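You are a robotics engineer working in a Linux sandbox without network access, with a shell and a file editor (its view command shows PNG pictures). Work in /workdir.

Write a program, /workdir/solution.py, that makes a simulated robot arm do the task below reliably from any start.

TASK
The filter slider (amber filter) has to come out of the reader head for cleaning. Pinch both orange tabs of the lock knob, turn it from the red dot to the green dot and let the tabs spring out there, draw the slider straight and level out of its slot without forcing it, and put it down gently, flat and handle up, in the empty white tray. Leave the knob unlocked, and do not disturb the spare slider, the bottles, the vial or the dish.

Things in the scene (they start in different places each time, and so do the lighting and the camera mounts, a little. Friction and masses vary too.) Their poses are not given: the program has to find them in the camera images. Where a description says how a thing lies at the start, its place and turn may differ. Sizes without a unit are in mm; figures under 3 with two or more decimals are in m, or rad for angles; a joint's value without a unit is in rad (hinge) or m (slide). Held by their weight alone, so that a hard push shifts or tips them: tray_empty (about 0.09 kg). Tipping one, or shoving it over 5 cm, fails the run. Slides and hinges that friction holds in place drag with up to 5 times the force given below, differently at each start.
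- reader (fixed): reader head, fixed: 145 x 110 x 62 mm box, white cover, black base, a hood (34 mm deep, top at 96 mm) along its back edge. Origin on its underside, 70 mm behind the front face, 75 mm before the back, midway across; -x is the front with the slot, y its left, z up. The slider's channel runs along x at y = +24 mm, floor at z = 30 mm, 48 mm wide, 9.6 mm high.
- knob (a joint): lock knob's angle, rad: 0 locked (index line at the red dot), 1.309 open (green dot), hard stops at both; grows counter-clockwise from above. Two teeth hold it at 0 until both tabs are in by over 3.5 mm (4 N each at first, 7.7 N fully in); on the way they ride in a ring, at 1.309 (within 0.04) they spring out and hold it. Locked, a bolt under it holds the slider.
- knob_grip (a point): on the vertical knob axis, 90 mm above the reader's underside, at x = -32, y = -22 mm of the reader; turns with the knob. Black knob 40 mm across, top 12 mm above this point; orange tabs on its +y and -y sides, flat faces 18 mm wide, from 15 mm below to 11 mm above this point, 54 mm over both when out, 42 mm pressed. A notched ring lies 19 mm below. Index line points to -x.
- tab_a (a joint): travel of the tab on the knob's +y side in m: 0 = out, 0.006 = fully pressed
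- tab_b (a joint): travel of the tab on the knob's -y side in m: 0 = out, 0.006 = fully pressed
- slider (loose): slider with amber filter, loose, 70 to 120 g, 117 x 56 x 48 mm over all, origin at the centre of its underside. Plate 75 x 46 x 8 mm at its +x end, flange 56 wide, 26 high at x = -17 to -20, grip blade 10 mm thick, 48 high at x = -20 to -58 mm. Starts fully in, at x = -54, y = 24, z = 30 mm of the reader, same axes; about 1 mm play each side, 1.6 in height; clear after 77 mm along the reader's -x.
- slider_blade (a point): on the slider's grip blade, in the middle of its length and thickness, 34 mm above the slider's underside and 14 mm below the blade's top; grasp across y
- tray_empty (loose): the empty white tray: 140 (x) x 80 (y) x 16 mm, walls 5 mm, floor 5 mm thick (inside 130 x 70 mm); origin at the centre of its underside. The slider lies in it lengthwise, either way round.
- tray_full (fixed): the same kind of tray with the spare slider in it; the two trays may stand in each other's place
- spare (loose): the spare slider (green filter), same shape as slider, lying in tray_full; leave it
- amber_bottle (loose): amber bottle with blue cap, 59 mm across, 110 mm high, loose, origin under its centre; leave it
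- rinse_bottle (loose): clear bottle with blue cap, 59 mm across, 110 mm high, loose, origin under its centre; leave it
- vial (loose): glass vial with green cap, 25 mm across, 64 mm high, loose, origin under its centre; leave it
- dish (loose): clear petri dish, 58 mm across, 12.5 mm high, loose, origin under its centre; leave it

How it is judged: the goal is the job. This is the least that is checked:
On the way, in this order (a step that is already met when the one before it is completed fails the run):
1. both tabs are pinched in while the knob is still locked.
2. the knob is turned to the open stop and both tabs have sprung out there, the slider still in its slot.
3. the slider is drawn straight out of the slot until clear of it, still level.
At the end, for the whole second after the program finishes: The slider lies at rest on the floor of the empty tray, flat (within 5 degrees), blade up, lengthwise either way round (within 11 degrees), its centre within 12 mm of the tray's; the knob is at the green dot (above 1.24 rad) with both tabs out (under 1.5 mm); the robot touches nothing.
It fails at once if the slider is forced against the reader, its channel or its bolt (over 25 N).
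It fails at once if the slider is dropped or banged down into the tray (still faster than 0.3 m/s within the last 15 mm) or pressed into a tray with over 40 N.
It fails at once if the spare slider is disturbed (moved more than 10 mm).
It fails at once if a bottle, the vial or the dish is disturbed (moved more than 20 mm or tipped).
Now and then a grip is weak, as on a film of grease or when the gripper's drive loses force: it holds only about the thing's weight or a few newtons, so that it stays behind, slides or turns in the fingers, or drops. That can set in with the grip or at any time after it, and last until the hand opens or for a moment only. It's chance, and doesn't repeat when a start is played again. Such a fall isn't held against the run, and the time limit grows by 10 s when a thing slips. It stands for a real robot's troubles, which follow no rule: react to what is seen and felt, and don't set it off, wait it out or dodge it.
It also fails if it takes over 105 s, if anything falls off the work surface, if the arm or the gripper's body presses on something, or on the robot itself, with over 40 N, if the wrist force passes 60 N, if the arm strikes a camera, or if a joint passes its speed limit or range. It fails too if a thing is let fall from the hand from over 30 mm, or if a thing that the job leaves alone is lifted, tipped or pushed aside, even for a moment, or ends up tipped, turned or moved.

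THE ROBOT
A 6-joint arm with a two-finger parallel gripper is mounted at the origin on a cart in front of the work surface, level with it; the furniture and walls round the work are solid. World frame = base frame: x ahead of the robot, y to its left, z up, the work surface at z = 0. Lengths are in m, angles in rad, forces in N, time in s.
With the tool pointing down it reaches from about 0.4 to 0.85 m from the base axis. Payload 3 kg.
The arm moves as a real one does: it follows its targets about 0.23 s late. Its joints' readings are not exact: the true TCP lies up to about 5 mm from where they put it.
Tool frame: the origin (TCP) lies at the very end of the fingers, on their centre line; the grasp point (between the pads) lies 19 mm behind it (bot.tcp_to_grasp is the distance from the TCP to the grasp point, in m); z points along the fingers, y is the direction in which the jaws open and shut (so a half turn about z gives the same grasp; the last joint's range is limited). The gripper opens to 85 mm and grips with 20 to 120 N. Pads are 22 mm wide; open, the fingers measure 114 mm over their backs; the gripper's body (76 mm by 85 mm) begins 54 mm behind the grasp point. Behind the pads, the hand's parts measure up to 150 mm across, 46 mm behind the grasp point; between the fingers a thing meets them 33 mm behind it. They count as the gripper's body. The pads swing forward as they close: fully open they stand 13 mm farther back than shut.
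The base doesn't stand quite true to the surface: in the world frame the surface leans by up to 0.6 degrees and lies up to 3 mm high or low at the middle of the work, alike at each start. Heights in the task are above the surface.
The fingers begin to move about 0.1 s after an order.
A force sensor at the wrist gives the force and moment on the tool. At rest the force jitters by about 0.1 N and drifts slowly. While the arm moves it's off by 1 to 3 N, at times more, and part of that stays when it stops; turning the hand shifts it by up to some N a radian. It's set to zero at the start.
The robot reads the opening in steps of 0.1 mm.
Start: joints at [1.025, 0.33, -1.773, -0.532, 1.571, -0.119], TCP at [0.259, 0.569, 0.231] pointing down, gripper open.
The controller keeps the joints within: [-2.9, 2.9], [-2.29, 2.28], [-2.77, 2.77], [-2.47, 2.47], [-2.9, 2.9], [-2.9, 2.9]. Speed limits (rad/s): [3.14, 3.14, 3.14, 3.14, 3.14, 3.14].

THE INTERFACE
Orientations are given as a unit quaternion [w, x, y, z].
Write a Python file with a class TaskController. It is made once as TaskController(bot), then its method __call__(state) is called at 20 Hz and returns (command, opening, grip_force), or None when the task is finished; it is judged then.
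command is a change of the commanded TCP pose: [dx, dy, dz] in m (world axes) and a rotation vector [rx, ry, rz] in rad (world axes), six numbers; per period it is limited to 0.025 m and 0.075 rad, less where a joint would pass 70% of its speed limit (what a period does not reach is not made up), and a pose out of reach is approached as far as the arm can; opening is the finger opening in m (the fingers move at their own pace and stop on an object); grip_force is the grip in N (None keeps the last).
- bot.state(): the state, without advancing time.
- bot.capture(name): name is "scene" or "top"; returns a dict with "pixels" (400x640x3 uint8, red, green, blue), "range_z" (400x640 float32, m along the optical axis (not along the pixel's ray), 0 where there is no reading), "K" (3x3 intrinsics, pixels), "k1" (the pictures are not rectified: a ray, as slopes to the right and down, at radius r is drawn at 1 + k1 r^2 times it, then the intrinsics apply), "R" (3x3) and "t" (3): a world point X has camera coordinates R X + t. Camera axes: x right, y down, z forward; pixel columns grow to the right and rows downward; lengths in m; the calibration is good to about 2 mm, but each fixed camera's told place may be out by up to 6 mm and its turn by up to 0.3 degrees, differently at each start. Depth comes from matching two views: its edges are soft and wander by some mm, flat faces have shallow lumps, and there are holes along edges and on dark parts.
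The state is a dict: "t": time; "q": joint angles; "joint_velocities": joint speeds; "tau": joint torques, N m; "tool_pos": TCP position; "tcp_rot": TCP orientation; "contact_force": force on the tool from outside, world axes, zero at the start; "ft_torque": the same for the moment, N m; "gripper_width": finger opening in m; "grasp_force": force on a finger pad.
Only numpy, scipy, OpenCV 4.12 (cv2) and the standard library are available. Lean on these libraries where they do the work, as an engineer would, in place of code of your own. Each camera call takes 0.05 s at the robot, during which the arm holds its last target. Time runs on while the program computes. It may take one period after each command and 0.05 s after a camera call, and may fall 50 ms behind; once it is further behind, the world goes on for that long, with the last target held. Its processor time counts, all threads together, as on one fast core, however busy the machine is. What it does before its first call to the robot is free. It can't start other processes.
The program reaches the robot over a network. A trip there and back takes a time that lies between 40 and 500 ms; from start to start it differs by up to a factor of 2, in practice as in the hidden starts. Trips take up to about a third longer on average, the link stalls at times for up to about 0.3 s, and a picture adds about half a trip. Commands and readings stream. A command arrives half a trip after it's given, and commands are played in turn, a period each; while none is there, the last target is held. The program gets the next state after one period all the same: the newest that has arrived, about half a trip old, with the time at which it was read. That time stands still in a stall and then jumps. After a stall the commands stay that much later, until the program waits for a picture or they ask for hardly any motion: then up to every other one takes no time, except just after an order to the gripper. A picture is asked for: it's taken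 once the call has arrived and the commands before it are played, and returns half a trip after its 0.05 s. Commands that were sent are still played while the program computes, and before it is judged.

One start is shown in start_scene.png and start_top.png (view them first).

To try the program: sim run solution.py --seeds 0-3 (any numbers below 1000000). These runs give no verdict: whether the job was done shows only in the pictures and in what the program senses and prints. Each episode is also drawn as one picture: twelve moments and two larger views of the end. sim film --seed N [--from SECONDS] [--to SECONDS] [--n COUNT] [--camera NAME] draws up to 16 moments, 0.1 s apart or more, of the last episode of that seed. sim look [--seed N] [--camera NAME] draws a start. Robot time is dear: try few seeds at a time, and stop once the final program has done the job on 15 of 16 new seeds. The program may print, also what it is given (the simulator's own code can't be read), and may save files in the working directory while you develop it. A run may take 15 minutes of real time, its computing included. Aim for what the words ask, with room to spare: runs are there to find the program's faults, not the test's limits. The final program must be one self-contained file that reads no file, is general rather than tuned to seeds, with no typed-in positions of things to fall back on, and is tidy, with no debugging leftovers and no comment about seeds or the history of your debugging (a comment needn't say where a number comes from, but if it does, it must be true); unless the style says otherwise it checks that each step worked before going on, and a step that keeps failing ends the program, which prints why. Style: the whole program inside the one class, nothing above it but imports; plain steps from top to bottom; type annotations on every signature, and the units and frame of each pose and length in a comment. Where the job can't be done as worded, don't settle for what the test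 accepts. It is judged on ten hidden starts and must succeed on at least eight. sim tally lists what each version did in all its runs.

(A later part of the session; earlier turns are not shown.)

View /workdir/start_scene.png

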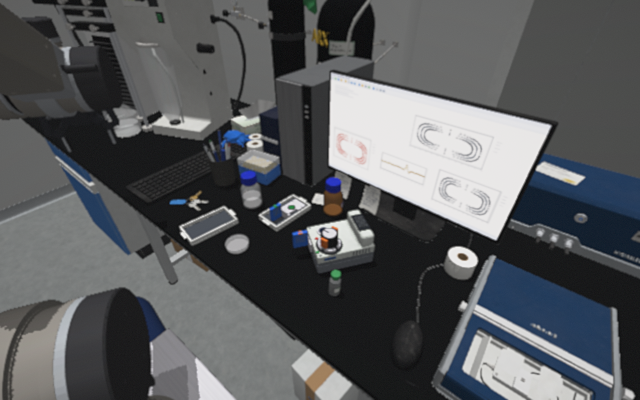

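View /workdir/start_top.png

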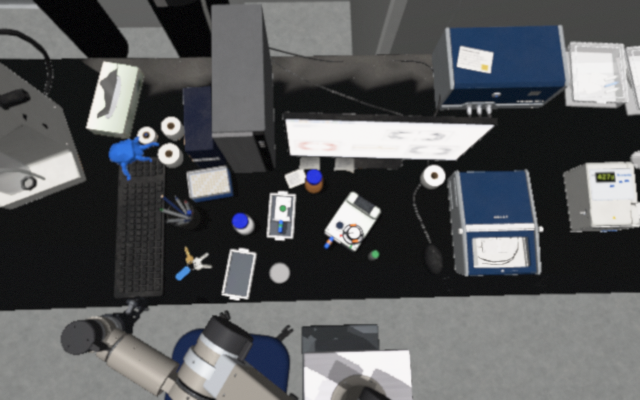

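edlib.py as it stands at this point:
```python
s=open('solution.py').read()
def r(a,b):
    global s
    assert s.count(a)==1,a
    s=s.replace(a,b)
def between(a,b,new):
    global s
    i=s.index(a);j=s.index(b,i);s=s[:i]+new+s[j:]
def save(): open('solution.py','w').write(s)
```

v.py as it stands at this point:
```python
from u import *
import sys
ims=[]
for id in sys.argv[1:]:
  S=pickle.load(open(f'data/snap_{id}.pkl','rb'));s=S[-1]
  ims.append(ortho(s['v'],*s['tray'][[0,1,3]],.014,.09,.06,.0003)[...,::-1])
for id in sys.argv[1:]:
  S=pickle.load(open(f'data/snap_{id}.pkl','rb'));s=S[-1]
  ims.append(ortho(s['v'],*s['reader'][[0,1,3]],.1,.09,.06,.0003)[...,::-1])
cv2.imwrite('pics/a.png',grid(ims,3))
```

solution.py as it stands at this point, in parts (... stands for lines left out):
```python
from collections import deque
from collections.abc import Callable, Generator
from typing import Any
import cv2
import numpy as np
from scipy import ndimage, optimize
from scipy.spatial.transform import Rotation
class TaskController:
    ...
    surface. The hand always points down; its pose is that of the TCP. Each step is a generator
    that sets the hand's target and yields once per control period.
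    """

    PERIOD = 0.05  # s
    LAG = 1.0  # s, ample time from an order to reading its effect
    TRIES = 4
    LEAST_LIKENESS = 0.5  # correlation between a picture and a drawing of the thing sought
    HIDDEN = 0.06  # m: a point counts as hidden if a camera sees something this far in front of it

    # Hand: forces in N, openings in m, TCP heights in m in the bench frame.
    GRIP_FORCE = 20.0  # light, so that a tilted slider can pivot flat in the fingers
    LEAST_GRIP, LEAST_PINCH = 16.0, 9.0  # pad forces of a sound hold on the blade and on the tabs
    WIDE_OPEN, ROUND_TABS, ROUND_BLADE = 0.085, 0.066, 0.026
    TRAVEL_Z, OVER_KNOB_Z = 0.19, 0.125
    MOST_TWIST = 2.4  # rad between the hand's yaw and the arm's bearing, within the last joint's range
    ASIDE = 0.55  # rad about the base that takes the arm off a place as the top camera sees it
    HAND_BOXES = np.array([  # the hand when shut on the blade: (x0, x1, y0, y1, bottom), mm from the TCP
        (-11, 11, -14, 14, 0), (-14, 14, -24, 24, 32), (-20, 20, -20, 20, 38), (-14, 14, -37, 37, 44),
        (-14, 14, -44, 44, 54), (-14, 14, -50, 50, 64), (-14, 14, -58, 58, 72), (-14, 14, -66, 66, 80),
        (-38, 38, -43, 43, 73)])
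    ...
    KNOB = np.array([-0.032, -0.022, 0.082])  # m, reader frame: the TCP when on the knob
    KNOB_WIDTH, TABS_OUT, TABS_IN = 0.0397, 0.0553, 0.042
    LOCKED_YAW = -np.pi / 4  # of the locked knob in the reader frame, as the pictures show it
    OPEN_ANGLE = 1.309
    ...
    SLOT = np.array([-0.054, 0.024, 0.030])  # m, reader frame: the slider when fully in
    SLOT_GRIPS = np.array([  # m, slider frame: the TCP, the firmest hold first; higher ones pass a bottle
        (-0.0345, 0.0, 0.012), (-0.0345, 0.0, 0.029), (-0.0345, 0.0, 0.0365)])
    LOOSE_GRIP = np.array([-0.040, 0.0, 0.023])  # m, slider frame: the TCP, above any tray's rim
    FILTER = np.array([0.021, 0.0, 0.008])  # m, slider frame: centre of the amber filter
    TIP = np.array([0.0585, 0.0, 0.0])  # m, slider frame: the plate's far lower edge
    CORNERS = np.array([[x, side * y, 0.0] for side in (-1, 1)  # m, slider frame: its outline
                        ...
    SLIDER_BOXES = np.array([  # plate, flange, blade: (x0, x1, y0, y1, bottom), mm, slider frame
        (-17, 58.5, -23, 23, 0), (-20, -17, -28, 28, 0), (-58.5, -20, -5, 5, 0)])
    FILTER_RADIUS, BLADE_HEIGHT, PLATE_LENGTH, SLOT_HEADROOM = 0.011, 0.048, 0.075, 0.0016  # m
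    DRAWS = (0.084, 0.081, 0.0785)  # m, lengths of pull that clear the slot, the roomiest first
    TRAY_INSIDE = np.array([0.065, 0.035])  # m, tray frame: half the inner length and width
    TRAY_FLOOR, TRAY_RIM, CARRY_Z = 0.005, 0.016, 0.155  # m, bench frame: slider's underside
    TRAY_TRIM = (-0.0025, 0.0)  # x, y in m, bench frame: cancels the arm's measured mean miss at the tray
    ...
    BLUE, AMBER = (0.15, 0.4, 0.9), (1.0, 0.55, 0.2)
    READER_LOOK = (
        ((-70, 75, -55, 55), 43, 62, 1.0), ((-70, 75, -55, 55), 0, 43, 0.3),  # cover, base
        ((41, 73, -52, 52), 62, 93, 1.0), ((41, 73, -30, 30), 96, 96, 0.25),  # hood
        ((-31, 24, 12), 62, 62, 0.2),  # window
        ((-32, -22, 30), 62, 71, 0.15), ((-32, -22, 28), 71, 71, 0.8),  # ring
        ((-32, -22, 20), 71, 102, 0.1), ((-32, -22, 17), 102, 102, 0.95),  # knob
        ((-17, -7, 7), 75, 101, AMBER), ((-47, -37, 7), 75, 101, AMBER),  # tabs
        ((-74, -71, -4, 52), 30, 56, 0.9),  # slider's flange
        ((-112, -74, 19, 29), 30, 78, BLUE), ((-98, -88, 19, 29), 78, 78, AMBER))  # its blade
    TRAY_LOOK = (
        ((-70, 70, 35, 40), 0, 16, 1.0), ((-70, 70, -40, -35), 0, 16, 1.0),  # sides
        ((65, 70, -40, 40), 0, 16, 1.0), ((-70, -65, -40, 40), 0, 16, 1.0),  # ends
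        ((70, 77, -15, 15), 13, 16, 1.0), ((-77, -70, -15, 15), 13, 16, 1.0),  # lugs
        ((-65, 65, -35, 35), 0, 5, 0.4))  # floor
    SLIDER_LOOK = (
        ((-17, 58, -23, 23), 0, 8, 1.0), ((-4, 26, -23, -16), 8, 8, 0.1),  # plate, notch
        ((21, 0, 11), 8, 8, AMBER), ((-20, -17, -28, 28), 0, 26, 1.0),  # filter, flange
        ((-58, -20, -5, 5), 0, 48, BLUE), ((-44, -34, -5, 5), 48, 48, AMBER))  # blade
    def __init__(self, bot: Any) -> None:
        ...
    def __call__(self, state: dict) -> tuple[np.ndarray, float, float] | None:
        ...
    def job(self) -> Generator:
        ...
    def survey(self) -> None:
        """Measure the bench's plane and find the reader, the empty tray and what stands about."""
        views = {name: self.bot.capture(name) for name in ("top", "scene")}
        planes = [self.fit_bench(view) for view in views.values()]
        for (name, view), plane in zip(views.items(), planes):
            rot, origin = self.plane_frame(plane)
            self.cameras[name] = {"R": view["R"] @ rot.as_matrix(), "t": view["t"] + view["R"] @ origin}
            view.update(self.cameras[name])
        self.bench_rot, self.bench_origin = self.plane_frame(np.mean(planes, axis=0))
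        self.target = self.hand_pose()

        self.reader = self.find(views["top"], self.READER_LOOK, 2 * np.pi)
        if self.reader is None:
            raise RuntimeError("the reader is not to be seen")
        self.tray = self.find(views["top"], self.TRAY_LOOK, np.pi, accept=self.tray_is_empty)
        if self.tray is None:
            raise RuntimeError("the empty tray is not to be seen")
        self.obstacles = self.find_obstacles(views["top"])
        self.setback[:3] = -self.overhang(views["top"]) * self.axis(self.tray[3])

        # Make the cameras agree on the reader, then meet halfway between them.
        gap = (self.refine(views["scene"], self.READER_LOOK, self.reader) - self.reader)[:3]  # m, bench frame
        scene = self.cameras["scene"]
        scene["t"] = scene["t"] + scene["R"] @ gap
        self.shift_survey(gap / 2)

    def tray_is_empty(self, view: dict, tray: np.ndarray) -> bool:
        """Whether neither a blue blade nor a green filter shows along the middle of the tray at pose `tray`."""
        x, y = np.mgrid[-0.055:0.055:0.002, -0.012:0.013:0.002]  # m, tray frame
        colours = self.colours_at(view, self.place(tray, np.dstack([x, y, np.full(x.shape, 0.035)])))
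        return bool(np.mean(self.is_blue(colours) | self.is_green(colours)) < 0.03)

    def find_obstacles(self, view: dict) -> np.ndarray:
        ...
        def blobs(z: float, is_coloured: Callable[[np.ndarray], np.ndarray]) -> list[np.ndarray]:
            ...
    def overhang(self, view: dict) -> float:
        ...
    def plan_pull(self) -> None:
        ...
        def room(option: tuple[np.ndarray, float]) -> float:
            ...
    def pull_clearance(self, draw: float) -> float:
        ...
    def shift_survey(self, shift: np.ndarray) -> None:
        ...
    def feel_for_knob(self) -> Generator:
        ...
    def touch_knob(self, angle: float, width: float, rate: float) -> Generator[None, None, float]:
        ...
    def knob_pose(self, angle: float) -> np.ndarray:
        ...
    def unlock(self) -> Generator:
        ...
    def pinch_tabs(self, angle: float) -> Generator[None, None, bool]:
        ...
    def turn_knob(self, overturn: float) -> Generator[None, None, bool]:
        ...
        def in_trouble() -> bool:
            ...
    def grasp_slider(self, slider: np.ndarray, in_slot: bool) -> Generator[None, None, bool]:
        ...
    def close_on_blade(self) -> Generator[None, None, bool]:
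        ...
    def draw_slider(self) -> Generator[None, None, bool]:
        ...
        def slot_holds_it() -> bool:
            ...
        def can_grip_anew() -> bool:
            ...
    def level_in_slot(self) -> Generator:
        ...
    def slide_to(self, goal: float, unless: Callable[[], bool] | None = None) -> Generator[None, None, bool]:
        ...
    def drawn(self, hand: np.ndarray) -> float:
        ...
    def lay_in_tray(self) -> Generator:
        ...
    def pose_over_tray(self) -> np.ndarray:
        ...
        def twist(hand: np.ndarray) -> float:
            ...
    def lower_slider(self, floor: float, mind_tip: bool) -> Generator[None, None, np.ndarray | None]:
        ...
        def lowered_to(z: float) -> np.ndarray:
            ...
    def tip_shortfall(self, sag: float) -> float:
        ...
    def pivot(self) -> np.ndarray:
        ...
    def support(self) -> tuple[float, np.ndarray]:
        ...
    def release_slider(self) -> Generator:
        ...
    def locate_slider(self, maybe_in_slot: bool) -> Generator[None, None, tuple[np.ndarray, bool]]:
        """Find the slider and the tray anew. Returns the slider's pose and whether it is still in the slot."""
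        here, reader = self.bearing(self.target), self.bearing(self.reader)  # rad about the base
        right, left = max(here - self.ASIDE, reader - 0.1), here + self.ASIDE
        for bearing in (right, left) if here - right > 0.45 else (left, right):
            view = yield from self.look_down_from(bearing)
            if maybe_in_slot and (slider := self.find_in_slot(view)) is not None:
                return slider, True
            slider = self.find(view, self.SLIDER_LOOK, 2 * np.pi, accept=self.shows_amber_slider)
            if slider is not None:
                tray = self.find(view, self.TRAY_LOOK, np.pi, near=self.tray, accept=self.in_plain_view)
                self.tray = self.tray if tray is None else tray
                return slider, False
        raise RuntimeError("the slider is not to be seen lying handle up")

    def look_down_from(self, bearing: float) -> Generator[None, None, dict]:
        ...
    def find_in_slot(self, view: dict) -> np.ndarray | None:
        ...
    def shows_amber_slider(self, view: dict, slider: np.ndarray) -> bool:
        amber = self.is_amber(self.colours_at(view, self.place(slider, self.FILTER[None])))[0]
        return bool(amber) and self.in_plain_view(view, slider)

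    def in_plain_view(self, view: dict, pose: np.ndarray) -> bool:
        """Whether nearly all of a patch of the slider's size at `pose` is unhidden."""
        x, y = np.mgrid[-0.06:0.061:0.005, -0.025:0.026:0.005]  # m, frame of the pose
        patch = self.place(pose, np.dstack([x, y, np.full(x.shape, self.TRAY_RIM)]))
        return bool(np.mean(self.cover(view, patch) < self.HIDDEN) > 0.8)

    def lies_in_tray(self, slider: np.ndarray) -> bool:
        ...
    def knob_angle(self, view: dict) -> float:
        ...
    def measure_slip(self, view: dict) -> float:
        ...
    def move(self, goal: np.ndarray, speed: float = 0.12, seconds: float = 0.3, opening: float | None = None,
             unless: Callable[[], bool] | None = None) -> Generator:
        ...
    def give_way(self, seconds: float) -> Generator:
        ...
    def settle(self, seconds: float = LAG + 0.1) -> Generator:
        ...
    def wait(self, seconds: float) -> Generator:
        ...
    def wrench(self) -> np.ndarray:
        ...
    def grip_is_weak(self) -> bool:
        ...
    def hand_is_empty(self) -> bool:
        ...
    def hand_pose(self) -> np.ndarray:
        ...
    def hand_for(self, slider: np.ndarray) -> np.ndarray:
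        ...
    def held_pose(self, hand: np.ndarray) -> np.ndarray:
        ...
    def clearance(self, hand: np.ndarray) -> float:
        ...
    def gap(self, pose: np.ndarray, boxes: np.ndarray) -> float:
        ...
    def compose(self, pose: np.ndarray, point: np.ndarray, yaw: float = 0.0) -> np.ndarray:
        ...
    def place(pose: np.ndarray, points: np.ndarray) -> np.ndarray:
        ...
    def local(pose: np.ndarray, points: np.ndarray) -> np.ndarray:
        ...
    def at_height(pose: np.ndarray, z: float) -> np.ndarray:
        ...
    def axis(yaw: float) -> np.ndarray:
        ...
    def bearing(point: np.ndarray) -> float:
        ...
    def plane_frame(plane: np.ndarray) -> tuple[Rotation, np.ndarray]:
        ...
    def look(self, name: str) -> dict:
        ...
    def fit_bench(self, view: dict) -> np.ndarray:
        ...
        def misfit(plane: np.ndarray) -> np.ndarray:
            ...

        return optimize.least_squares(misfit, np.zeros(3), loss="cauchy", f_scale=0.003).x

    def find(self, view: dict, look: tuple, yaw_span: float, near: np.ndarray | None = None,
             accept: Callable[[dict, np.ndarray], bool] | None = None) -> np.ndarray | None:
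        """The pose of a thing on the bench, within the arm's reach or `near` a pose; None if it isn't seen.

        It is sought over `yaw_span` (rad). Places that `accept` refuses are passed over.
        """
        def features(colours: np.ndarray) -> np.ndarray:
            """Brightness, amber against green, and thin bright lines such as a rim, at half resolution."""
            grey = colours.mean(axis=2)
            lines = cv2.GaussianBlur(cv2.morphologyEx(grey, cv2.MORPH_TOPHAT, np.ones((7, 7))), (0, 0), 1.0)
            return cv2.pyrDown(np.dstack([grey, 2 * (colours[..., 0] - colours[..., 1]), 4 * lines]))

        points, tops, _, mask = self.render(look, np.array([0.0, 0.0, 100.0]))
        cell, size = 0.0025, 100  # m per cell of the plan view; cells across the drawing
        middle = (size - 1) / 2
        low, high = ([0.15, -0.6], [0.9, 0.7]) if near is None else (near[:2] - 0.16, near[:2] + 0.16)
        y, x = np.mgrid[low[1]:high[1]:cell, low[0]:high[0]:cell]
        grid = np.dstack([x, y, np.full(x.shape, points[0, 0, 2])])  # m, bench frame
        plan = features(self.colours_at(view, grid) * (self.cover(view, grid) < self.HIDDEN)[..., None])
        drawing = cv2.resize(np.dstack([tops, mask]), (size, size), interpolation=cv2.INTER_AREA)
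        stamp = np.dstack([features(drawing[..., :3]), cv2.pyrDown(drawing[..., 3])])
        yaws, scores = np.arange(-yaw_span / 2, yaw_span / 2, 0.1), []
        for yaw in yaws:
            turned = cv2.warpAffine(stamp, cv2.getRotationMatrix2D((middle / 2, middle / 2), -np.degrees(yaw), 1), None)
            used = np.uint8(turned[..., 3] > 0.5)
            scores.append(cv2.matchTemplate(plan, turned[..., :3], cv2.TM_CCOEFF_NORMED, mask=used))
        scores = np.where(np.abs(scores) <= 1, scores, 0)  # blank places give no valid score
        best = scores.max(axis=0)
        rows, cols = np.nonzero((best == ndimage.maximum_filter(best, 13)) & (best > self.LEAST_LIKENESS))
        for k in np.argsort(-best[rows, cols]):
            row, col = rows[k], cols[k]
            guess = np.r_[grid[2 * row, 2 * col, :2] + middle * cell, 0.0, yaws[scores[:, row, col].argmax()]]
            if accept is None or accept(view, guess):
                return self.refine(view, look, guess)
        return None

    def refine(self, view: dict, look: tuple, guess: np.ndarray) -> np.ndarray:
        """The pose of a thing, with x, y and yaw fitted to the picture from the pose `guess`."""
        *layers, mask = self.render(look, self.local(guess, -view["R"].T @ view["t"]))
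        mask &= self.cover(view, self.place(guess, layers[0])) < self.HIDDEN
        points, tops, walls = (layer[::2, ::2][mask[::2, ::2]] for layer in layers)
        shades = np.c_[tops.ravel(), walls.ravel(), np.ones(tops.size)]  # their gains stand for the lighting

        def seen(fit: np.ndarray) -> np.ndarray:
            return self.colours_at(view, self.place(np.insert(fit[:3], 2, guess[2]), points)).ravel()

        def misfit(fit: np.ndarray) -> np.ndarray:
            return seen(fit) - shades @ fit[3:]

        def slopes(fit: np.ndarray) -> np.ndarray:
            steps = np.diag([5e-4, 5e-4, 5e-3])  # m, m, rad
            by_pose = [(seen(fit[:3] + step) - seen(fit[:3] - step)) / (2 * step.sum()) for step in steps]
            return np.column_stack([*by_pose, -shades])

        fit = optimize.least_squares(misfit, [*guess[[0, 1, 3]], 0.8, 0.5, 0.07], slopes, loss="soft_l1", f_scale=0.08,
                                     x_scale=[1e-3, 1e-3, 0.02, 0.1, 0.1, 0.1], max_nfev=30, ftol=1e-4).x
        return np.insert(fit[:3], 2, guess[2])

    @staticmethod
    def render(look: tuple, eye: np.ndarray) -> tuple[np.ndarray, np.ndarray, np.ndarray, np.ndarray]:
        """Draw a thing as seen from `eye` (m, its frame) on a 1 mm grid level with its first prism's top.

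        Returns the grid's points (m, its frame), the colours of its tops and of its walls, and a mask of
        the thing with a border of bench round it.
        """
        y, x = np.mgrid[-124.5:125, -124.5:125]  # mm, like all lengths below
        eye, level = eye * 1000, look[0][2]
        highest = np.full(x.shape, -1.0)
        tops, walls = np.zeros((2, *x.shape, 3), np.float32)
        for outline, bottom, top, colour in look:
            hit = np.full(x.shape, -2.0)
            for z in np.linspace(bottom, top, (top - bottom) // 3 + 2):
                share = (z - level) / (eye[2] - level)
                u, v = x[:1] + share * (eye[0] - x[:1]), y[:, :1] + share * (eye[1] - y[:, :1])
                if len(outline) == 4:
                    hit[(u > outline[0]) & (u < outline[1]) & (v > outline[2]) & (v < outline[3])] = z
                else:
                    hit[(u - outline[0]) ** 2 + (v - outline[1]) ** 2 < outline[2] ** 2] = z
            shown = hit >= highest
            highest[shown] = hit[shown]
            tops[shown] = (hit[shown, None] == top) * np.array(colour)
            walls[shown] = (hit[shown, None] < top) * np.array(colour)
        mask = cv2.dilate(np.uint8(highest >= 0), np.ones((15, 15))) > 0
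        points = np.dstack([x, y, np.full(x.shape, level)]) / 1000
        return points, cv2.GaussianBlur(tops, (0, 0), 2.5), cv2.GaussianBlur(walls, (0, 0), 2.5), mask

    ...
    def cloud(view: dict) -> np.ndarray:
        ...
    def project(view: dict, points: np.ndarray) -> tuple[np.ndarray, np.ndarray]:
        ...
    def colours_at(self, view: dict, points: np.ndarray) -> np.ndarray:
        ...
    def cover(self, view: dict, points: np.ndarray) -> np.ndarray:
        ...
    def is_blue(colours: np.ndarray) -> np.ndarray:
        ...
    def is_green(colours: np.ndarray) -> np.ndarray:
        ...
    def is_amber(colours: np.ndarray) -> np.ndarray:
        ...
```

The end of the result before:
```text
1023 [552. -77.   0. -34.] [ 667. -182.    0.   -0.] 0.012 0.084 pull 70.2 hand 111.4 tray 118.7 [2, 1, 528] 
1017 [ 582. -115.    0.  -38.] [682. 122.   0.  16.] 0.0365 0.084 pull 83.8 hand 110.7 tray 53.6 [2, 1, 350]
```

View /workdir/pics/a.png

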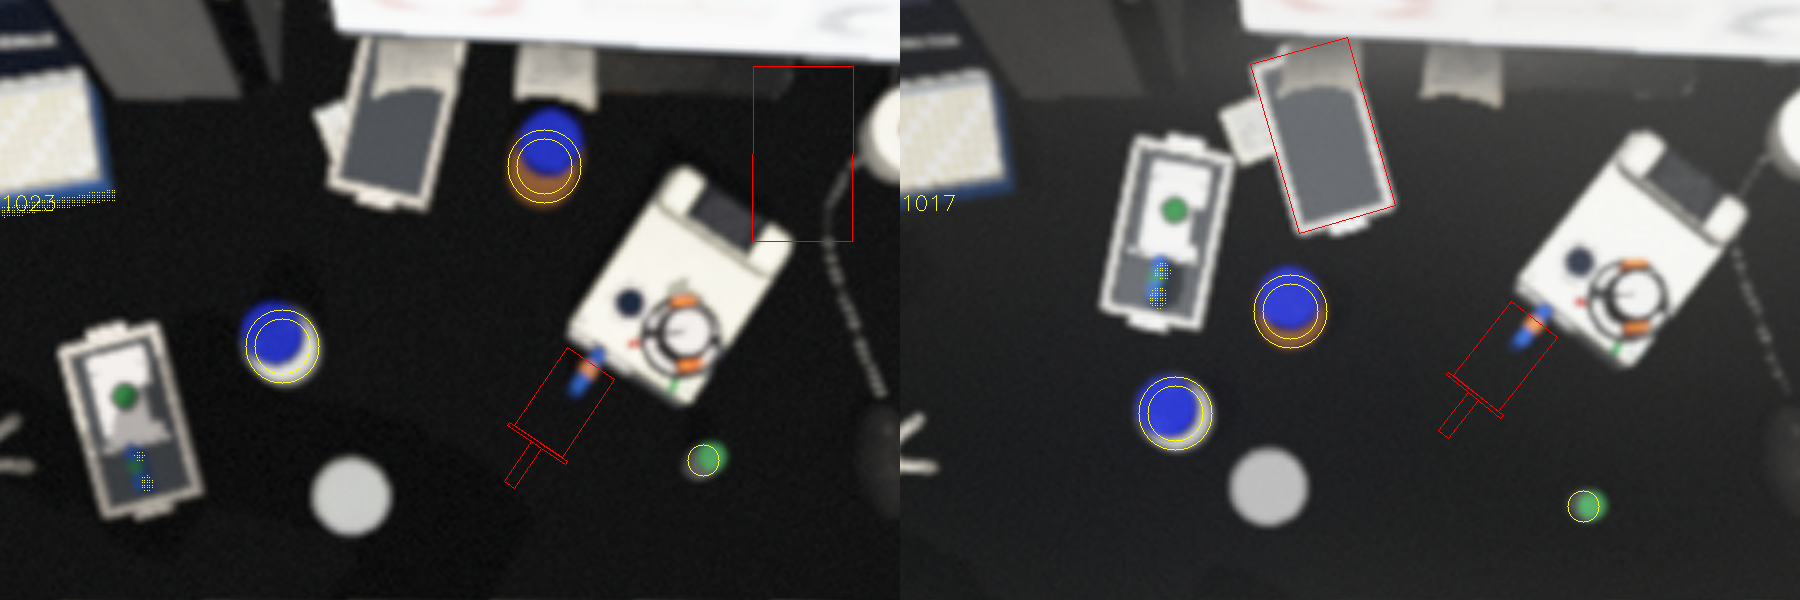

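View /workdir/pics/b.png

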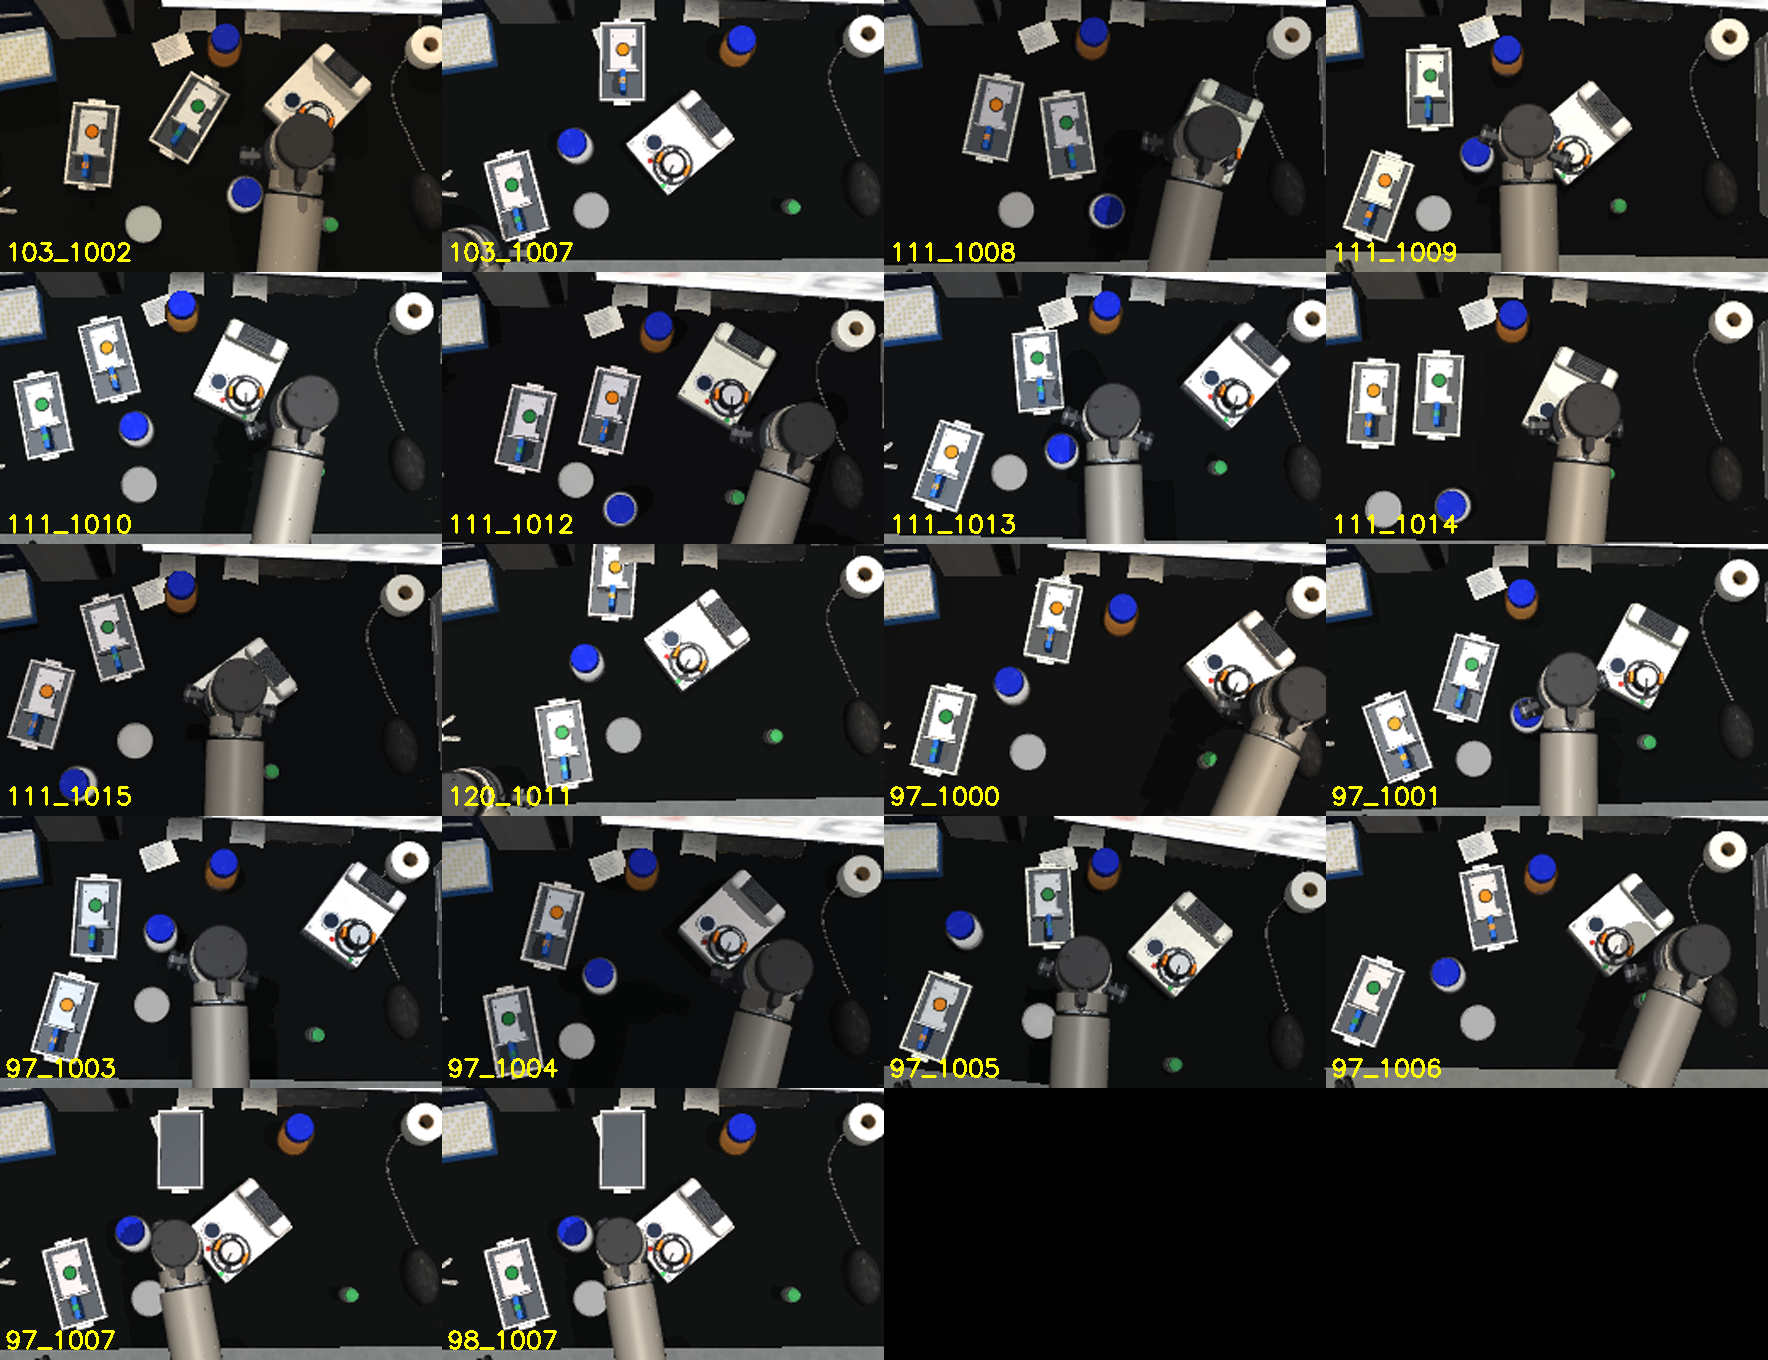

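```bash
cd /workdir && cp solution.py v16_solution.txt && python3 - <<'E'
from edlib import *
r('''        """Whether neither a blue blade nor a green filter shows along the middle of the tray at pose `tray`."""''',
'''        """Whether a tray stands at pose `tray`, with neither a blue blade nor a green filter along its middle."""''')
r('''        return bool(np.mean(self.is_blue(colours) | self.is_green(colours)) < 0.03)
''','''        return self.shows_rim(view, tray) and bool(np.mean(self.is_blue(colours) | self.is_green(colours)) < 0.03)

    def shows_rim(self, view: dict, tray: np.ndarray) -> bool:
        """Whether a thin white line, unhidden, runs along most of the rim of a tray at pose `tray`."""
        along, across = np.meshgrid(np.linspace(-0.9, 0.9, 13), np.linspace(-0.01, 0.01, 11))  # share of a wall; m
        length, width = self.TRAY_INSIDE + 0.0025  # m, tray frame: to the middle of the walls
        z = np.full(along.shape, self.TRAY_RIM)
        walls = [np.dstack([along * length, side * width + across, z]) for side in (-1, 1)]
        walls += [np.dstack([side * length + across, along * width, z])[:, ::2] for side in (-1, 1)]
        points = self.place(tray, np.hstack(walls))  # m, bench frame
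        grey = self.colours_at(view, points).mean(axis=2)
        line = grey[2:-2].max(axis=0) > np.maximum(1.2 * grey[[0, -1]].max(axis=0), 0.3)
        self.dbg = np.mean(line & (self.cover(view, points.mean(axis=0)) < self.HIDDEN))
        return bool(self.dbg > 0.4)
''')
r("""        *layers, mask = self.render(look, self.local(guess, -view["R"].T @ view["t"]))
        mask &= self.cover(view, self.place(guess, layers[0])) < self.HIDDEN
""","""        *layers, rise, mask = self.render(look, self.local(guess, -view["R"].T @ view["t"]))
        mask &= self.cover(view, self.place(guess, layers[0])) < rise + 0.025  # m
""")
r("points, tops, _, mask = self.render","points, tops, _, _, mask = self.render")
r("-> tuple[np.ndarray, np.ndarray, np.ndarray, np.ndarray]:","-> tuple[np.ndarray, ...]:")
r("""the colours of its tops and of its walls, and a mask of
        the thing with a border of bench round it.""","""the colours of its tops and of its walls, how far (m) it
        rises above the grid near each point, and a mask of the thing with a border of bench round it.""")
r("""        return points, cv2.GaussianBlur(tops, (0, 0), 2.5), cv2.GaussianBlur(walls, (0, 0), 2.5), mask""",
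"""        rise = (cv2.dilate(highest, np.ones((25, 25))) - level).clip(0) / 1000
        return points, cv2.GaussianBlur(tops, (0, 0), 2.5), cv2.GaussianBlur(walls, (0, 0), 2.5), rise, mask""")
save()
E
cp v16_solution.txt old16.py
cat > v10.py <<'E'
exec(open('v8.py').read().split('def one')[0])
import glob,re
from old16 import TaskController as O
np.set_printoptions(precision=1)
def one(i):
    o=O(Bot(load(i)));o.survey()
    p=T(Bot(load(i)))
    try:p.survey()
    except RuntimeError as e: return i,str(e)
    v=p.look('top');c=[]
    def acc(v,g):
        p.shows_rim(v,g);c.append((np.linalg.norm(g[:2]-p.tray[:2])<.015,round(p.dbg,2),O.tray_is_empty(p,v,g)));return False
    p.LEAST_LIKENESS=.3;p.find(v,p.TRAY_LOOK,np.pi,accept=acc)
    n=[x[0] for x in c].index(True)
    return i,np.abs((p.reader-o.reader)*k).max().round(2),(p.tray-o.tray)*k,n,c[n][1],max(x[1] for x in c if not x[0] and x[2]),p.setback*1e3
S=sorted(int(re.findall(r'\d+',f)[0]) for f in glob.glob('data/s[0-9]*.pkl'))
for r in Pool(4).map(one,S):print(*r)
E
python3 v10.py
```

```text
0 0.02 [0. 0. 0. 0.] 0 0.95 0.2 [-0.  0. -0.  0.]
1 0.0 [-0.  -0.   0.  -0.1] 0 0.88 0.22 [-6.  -0.2 -0.   0. ]
2 0.0 [0. 0. 0. 0.] 0 0.88 0.22 [-0.  0. -0.  0.]
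3 0.0 [ 0. -0.  0.  0.] 0 0.92 0.25 [-0. -0. -0.  0.]
4 0.01 [ 0. -0.  0.  0.] 0 0.88 0.3 [-0.  0. -0.  0.]
5 0.0 [0. 0. 0. 0.] 0 0.9 0.22 [-0.  0. -0.  0.]
6 0.0 [0. 0. 0. 0.] 0 0.92 0.18 [-0. -0. -0.  0.]
7 0.0 [-0.  0.  0.  0.] 0 0.88 0.2 [-0.  0. -0.  0.]
8 0.04 [ 0. -0.  0.  0.] 0 0.92 0.2 [-0.  0. -0.  0.]
9 0.0 [-0. -0.  0.  0.] 0 0.95 0.22 [-0.  0. -0.  0.]
10 0.01 [0. 0. 0. 0.] 1 0.8 0.22 [-0.  0. -0.  0.]
11 0.01 [0. 0. 0. 0.] 0 0.88 0.3 [-0. -0. -0.  0.]
12 0.0 [ 0. -0.  0.  0.] 0 0.78 0.25 [-0. -0. -0.  0.]
13 0.0 [ 0. -0.  0.  0.] 0 0.82 0.22 [-0. -0. -0.  0.]
14 0.01 [-0.1 -0.   0.  -0. ] 1 0.78 0.32 [-0.  0. -0.  0.]
15 0.0 [0. 0. 0. 0.] 0 0.85 0.18 [-0. -0. -0.  0.]
16 0.0 [0. 0. 0. 0.] 0 0.95 0.35 [-0. -0. -0.  0.]
17 0.0 [0. 0. 0. 0.] 0 0.9 0.18 [-0. -0. -0.  0.]
18 0.01 [0. 0. 0. 0.] 0 0.9 0.22 [-0. -0. -0.  0.]
19 0.0 [-0. -0.  0.  0.] 1 0.82 0.28 [-0.  0. -0.  0.]
20 0.0 [0. 0. 0. 0.] 0 0.9 0.22 [-0.  0. -0.  0.]
21 0.01 [0. 0. 0. 0.] 0 0.88 0.18 [-0. -0. -0.  0.]
22 0.0 [0. 0. 0. 0.] 0 0.9 0.2 [-0.  0. -0.  0.]
23 0.0 [0. 0. 0. 0.] 0 0.82 0.25 [-0.  0. -0.  0.]
24 0.01 [ 0. -0.  0.  0.] 0 0.9 0.4 [-0.  0. -0.  0.]
25 0.0 [0. 0. 0. 0.] 0 0.98 0.18 [-0. -0. -0.  0.]
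26 0.0 [0. 0. 0. 0.] 0 0.88 0.18 [-0.  0. -0.  0.]
27 0.0 [ 0. -0.  0.  0.] 0 0.85 0.2 [-0.  0. -0.  0.]
28 0.0 [-0. -0.  0.  0.] 0 0.9 0.2 [-0. -0. -0.  0.]
29 0.0 [0. 0. 0. 0.] 0 0.95 0.2 [-0. -0. -0.  0.]
30 0.0 [ 0. -0.  0.  0.] 0 0.92 0.4 [-0. -0. -0.  0.]
31 0.0 [ 0. -0.  0.  0.] 0 0.88 0.22 [-0. -0. -0.  0.]
32 0.0 [0. 0. 0. 0.] 0 0.95 0.2 [-0. -0. -0.  0.]
33 0.01 [ 0. -0.  0.  0.] 0 0.88 0.38 [-0.  0. -0.  0.]
34 0.01 [ 0. -0.  0.  0.] 0 0.95 0.22 [-0. -0. -0.  0.]
35 0.01 [ 0. -0.  0.  0.] 0 0.85 0.2 [-0.  0. -0.  0.]
36 0.04 [ 0. -0.  0.  0.] 0 0.95 0.2 [-0.  0. -0.  0.]
37 0.0 [-0. -0.  0.  0.] 0 0.95 0.28 [-0. -0. -0.  0.]
38 0.0 [-0.  0.  0.  0.] 0 0.88 0.22 [-0.  0. -0.  0.]
39 0.0 [ 0. -0.  0.  0.] 0 0.85 0.28 [-0. -0. -0.  0.]
40 0.0 [0. 0. 0. 0.] 0 0.95 0.18 [-0.  0. -0.  0.]
41 0.01 [ 0. -0.  0.  0.] 0 0.92 0.25 [-0. -0. -0.  0.]
42 0.0 [0. 0. 0. 0.] 0 0.92 0.25 [-0. -0. -0.  0.]
43 0.0 [0. 0. 0. 0.] 0 0.88 0.25 [-0. -0. -0.  0.]
44 0.0 [-0. -0.  0.  0.] 0 0.9 0.22 [-0.  0. -0.  0.]
45 0.09 [ 0.1 -0.   0.   0. ] 0 0.75 0.22 [-0. -0. -0.  0.]
46 0.02 [ 0. -0.  0.  0.] 0 0.95 0.3 [-0. -0. -0.  0.]
47 0.0 [0. 0. 0. 0.] 0 0.85 0.25 [-0. -0. -0.  0.]
48 0.0 [0. 0. 0. 0.] 0 0.95 0.18 [-0.  0. -0.  0.]
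49 0.0 [ 0. -0.  0.  0.] 0 0.9 0.25 [-0. -0. -0.  0.]
50 0.01 [ 0. -0.  0.  0.] 0 0.85 0.2 [-0.  0. -0.  0.]
51 0.01 [ 0. -0.  0.  0.] 0 0.82 0.2 [-0. -0. -0.  0.]
52 0.0 [0. 0. 0. 0.] 0 0.92 0.22 [-0.  0. -0.  0.]
53 0.0 [0. 0. 0. 0.] 0 0.9 0.32 [-0.  0. -0.  0.]
54 0.0 [0. 0. 0. 0.] 0 0.75 0.28 [-0. -0. -0.  0.]
55 0.01 [ 0. -0.  0.  0.] 0 0.88 0.25 [-0. -0. -0.  0.]
56 0.01 [ 0. -0.  0.  0.] 0 0.92 0.28 [-0. -0. -0.  0.]
57 0.0 [0. 0. 0. 0.] 0 0.92 0.18 [-0.  0. -0.  0.]
58 0.0 [0. 0. 0. 0.] 0 0.92 0.18 [-0.  0. -0.  0.]
59 0.01 [-0. -0.  0.  0.] 0 0.9 0.2 [-0. -0. -0.  0.]
1002 0.0 [-0. -0.  0.  0.] 0 0.95 0.2 [-0.  0. -0.  0.]
1007 0.0 [0. 0. 0. 0.] 0 0.8 0.38 [-0.  0. -0.  0.]
1008 0.0 [0. 0. 0. 0.] 0 0.9 0.18 [-0.  0. -0.  0.]
1009 0.01 [ 0. -0.  0.  0.] 0 0.88 0.28 [-0.  0. -0.  0.]
1010 0.02 [ 0. -0.  0.  0.] 0 0.9 0.2 [-0. -0. -0.  0.]
1011 0.0 [-0.1  0.   0.   0. ] 1 0.65 0.2 [-37.4   3.7  -0.    0. ]
1012 0.0 [ 0. -0.  0.  0.] 0 0.95 0.18 [-0.  0. -0.  0.]
1013 0.0 [ 0. -0.  0.  0.] 0 0.88 0.18 [-0.  0. -0.  0.]
1014 0.0 [-0. -0.  0.  0.] 0 0.9 0.22 [-0.  0. -0.  0.]
1015 0.01 [ 0. -0.  0.  0.] 0 0.95 0.2 [-0.  0. -0.  0.]
1017 0.0 [0.4 0.  0.  0.1] 1 0.65 0.22 [-30.2  -8.7  -0.    0. ]
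1021 0.0 [ 0. -0.  0.  0.] 0 0.9 0.2 [-0.  0. -0.  0.]
1023 the empty tray is not to be seen
1025 0.0 [ 0. -0.  0. -0.] 0 0.68 0.2 [-40.1  -9.8  -0.    0. ]
```

```bash
cd /workdir && cat > v11.py <<'E'
exec(open('v8.py').read().split('def one')[0])
from old16 import TaskController as O
import sys
for i in (1023,1017,1011,1025,24,30):
    o=O(Bot(load(i)));o.survey();v=o.look('top');p=T(Bot(load(i)));print(i);n=[0]
    def acc(v,g):
        p.shows_rim(v,g);f=sys._getframe(1).f_locals;n[0]+=1
        if p.dbg>.3:print(' ',n,g*k,'%.2f %.2f'%(f['best'][f['row'],f['col']],p.dbg),O.tray_is_empty(p,v,g))
        return False
    p.LEAST_LIKENESS=.25;p.find(v,p.TRAY_LOOK,np.pi,accept=acc);print(n)
E
python3 v11.py
```

```text
1023
  [1] [454. 359.   0.  13.] 0.67 0.90 False
  [3] [699. 144.   0. -16.] 0.53 0.57 True
[47]
1017
  [1] [604. 249.   0. -10.] 0.76 0.85 False
  [2] [679. 124.   0.  19.] 0.68 0.65 True
[47]
1011
  [1] [409. 264.   0.   7.] 0.65 0.78 False
  [2] [694. 174.   0.  -4.] 0.65 0.65 True
[42]
1025
  [1] [689. 139.   0.  13.] 0.77 0.68 True
  [2] [549. 289.   0. -21.] 0.69 0.65 False
[45]
24
  [1] [429. 289.   0.  -4.] 0.91 0.90 True
  [2] [589. 209.   0.  -4.] 0.65 0.70 False
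  [18] [449. 214.   0.  -4.] 0.34 0.40 True
  [29] [564. 284.   0.   2.] 0.31 0.38 True
[42]
30
  [1] [414. 334.   0.   7.] 0.84 0.93 True
  [2] [599. 214.   0.   7.] 0.71 0.90 False
  [27] [474. 339.   0.   2.] 0.33 0.40 True
[50]
```

```bash
cd /workdir && python3 - <<'E'
from edlib import *
r("""        self.dbg = np.mean(line & (self.cover(view, points.mean(axis=0)) < self.HIDDEN))
        return bool(self.dbg > 0.4)
""","""        return bool(np.mean(line & (self.cover(view, points.mean(axis=0)) < self.HIDDEN)) > 0.44)
""")
r("""    LEAST_LIKENESS = 0.5  # correlation between a picture and a drawing of the thing sought
""","")
r("""self.TRAY_LOOK, np.pi, accept=self.tray_is_empty)""","""self.TRAY_LOOK, np.pi, accept=self.tray_is_empty, likeness=0.35)""")
r("""near=self.tray, accept=self.in_plain_view)
                self.tray = self.tray if tray is None else tray
""","""near=self.tray, accept=self.shows_rim, likeness=0.35)
                if tray is not None:
                    self.tray = tray
                elif self.lies_in_tray(slider):
                    raise RuntimeError("the slider is put down, but the tray is not to be seen round it")
""")
r("""bool] | None = None) -> np.ndarray | None:
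        \"\"\"The pose of a thing on""","""bool] | None = None, likeness: float = 0.5) -> np.ndarray | None:
        \"\"\"The pose of a thing on""")
r("""        It is sought over `yaw_span` (rad). Places that `accept` refuses are passed over.
""","""        It is sought over `yaw_span` (rad), wherever the picture correlates with a drawing of it by more
        than `likeness`. Places that `accept` refuses are passed over.
""")
r("best > self.LEAST_LIKENESS","best > likeness")
r('''        amber = self.is_amber(self.colours_at(view, self.place(slider, self.FILTER[None])))[0]
        return bool(amber) and self.in_plain_view(view, slider)

    def in_plain_view(self, view: dict, pose: np.ndarray) -> bool:
        """Whether nearly all of a patch of the slider's size at `pose` is unhidden."""
        x, y = np.mgrid[-0.06:0.061:0.005, -0.025:0.026:0.005]  # m, frame of the pose
        patch = self.place(pose, np.dstack([x, y, np.full(x.shape, self.TRAY_RIM)]))
        return bool(np.mean(self.cover(view, patch) < self.HIDDEN) > 0.8)
''','''        """Whether a slider at pose `slider` is mostly unhidden and has an amber filter."""
        amber = self.is_amber(self.colours_at(view, self.place(slider, self.FILTER[None])))[0]
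        x, y = np.mgrid[-0.06:0.061:0.005, -0.025:0.026:0.005]  # m, slider frame
        patch = self.place(slider, np.dstack([x, y, np.full(x.shape, self.TRAY_RIM)]))
        return bool(amber and np.mean(self.cover(view, patch) < self.HIDDEN) > 0.7)
''')
save()
E
awk 'length>120' solution.py; grep -n "dbg\|in_plain_view" solution.py
cat > v12.py <<'E'
exec(open('v8.py').read().split('def one')[0])
import glob,re
from old16 import TaskController as O
np.set_printoptions(precision=1)
def one(i):
    o=O(Bot(load(i)));o.survey();p=T(Bot(load(i)))
    try:p.survey()
    except RuntimeError as e: return i,str(e)
    if np.abs((p.tray-o.tray)*k).max()>.5: return i,p.tray*k,p.setback*1e3
def two(f):
    S=[s for s in pickle.load(open(f,'rb')) if isinstance(s,dict) and s.get('n')=='top'];out=[]
    for s in S:
        p=T(Bot(load(0)));p.tray=s['tray'];v=s['v']
        sl=p.find(v,p.SLIDER_LOOK,2*np.pi,accept=p.shows_amber_slider);t=p.find(v,p.TRAY_LOOK,np.pi,near=p.tray,accept=p.shows_rim,likeness=.35)
        if sl is None or t is None: out.append((sl is None,t is None));continue
        p.tray=t;out.append((p.local(t,sl[:3])[:2]*1e3,round((sl[3]-t[3])*57.3,1),p.lies_in_tray(sl)))
    return f,*out
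S=sorted(int(re.findall(r'\d+',f)[0]) for f in glob.glob('data/s[0-9]*.pkl'))
P=Pool(4)
for r in P.map(one,S)+P.map(two,glob.glob('data/snap_*')):
    if r:print(*r)
E
python3 v12.py
```

```text
1023 [701.8 142.8   0.  -13.6] [-49.2  11.9  -0.    0. ]
data/snap_585_47.pkl
data/snap_494_89.pkl (array([ 1.6, -1.4]), np.float64(0.6), True)
data/snap_526_95.pkl (True, False) (array([  76.3, -302.5]), np.float64(-64.3), False) (array([0.3, 2.5]), np.float64(0.1), True)
data/snap_558_67.pkl (True, False) (array([ 2.5, -0.5]), np.float64(0.6), True)
data/snap_551_85.pkl (array([ 1.5, -0.3]), np.float64(0.6), True)
data/snap_525_94.pkl
data/snap_492_61.pkl (array([2.7, 0.2]), np.float64(0.0), True)
data/snap_569_87.pkl (array([4.7, 2.5]), np.float64(1.2), True)
data/snap_518_94.pkl (array([ 2.3, -1.1]), np.float64(-0.3), True)
data/snap_588_78.pkl (array([0.5, 2.4]), np.float64(0.3), True)
data/snap_587_48.pkl (array([-189.8, -163.6]), np.float64(-31.2), False) (array([ 0.6, -1.2]), np.float64(0.5), True)
data/snap_512_99.pkl (array([-1.3,  6.2]), np.float64(-1.0), True)
data/snap_555_67.pkl
data/snap_500_79.pkl (array([ 1.2, -1.1]), np.float64(0.5), True)
data/snap_575_95.pkl (array([1.8, 1.4]), np.float64(0.3), True)
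data/snap_555_85.pkl (True, False) (array([2.7, 1.9]), np.float64(0.7), True)
data/snap_571_95.pkl (array([ 2.1, -2.6]), np.float64(11.6), True)
data/snap_612_96.pkl (array([-14.9, -75.8]), np.float64(-54.7), False) (array([2.6, 0.1]), np.float64(-0.2), True)
data/snap_555_84.pkl (array([1.8, 1.8]), np.float64(0.9), True)
```

```bash
cd /workdir && cat solution.py tail.py > dev.py; sim run dev.py --seeds 1023; cat > v13.py <<'E'
exec(open('v8.py').read().split('def one')[0])
import glob,os,sys
np.set_printoptions(precision=1);ims=[]
for f in ('data/snap_571_95.pkl',max(glob.glob('data/snap_*'),key=os.path.getmtime)):
    s=pickle.load(open(f,'rb'))[-1];p=T(Bot(load(0)));v=s['v'];t=s['tray'];print('tray',t*k)
    def acc(v,g):
        f=sys._getframe(1).f_locals;ok=p.shows_amber_slider(v,g)
        if np.linalg.norm(g[:2]-t[:2])<.05:
            print('guess',g*k,f['best'][f['row'],f['col']],ok)
            for _ in range(3): g=p.refine(v,p.SLIDER_LOOK,g);print('  ',g*k)
        return False
    p.find(v,p.SLIDER_LOOK,2*np.pi,accept=acc,likeness=.3);print('from tray',p.refine(v,p.SLIDER_LOOK,t)*k)
    ims.append(ortho(v,t[0],t[1],t[3],.013,.12,.08,.0004)[...,::-1])
cv2.imwrite('pics/a.png',np.hstack(ims))
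E
python3 v13.py
```

View /workdir/pics/a.png

```text
seed 1023: stopped at 66.73 s: the arm or the gripper's body pressed on something with over 40 N (gripper body on monitor_c0) (66.73 s, 3.17 s of it while the program computed)
  peaks (forces smoothed over 0.04 s; joint_speed as a share of its limit): {'wrist_N': 47.32, 'joint_speed': 0.42}
  printed:
    id 552_59 [552.1 -76.8   0.  -34. ] [701.8 142.8   0.  -13.6]
    in tray [38.2 -1. ] 155.7 traymoved [-0.6 -0.   0.   0.2] felt [0.8 1.5]
    The slider is not in the tray; taking it again.
seed 1023 drawn, picture: /workdir/pics/film_141_1023.png
1 run
tray [693.9 171.3   0.   -5.6]
guess [698.8 158.8   0.   32. ] 0.56671524 True
   [695.6 168.4   0.    6. ]
   [694.5 170.7   0.   -5.8]
   [694.8 169.8   0.   -5. ]
from tray [694.8 169.8   0.   -5. ]
tray [702.6 144.4   0.  -13.6]
guess [698.8 113.7   0.  158.1] 0.3533983 False
   [699.8 107.7   0.  146.3]
   [696.3 102.9   0.  137.9]
   [699.7 102.7   0.  123.2]
from tray [696.6 134.    0.   -4.8]
```

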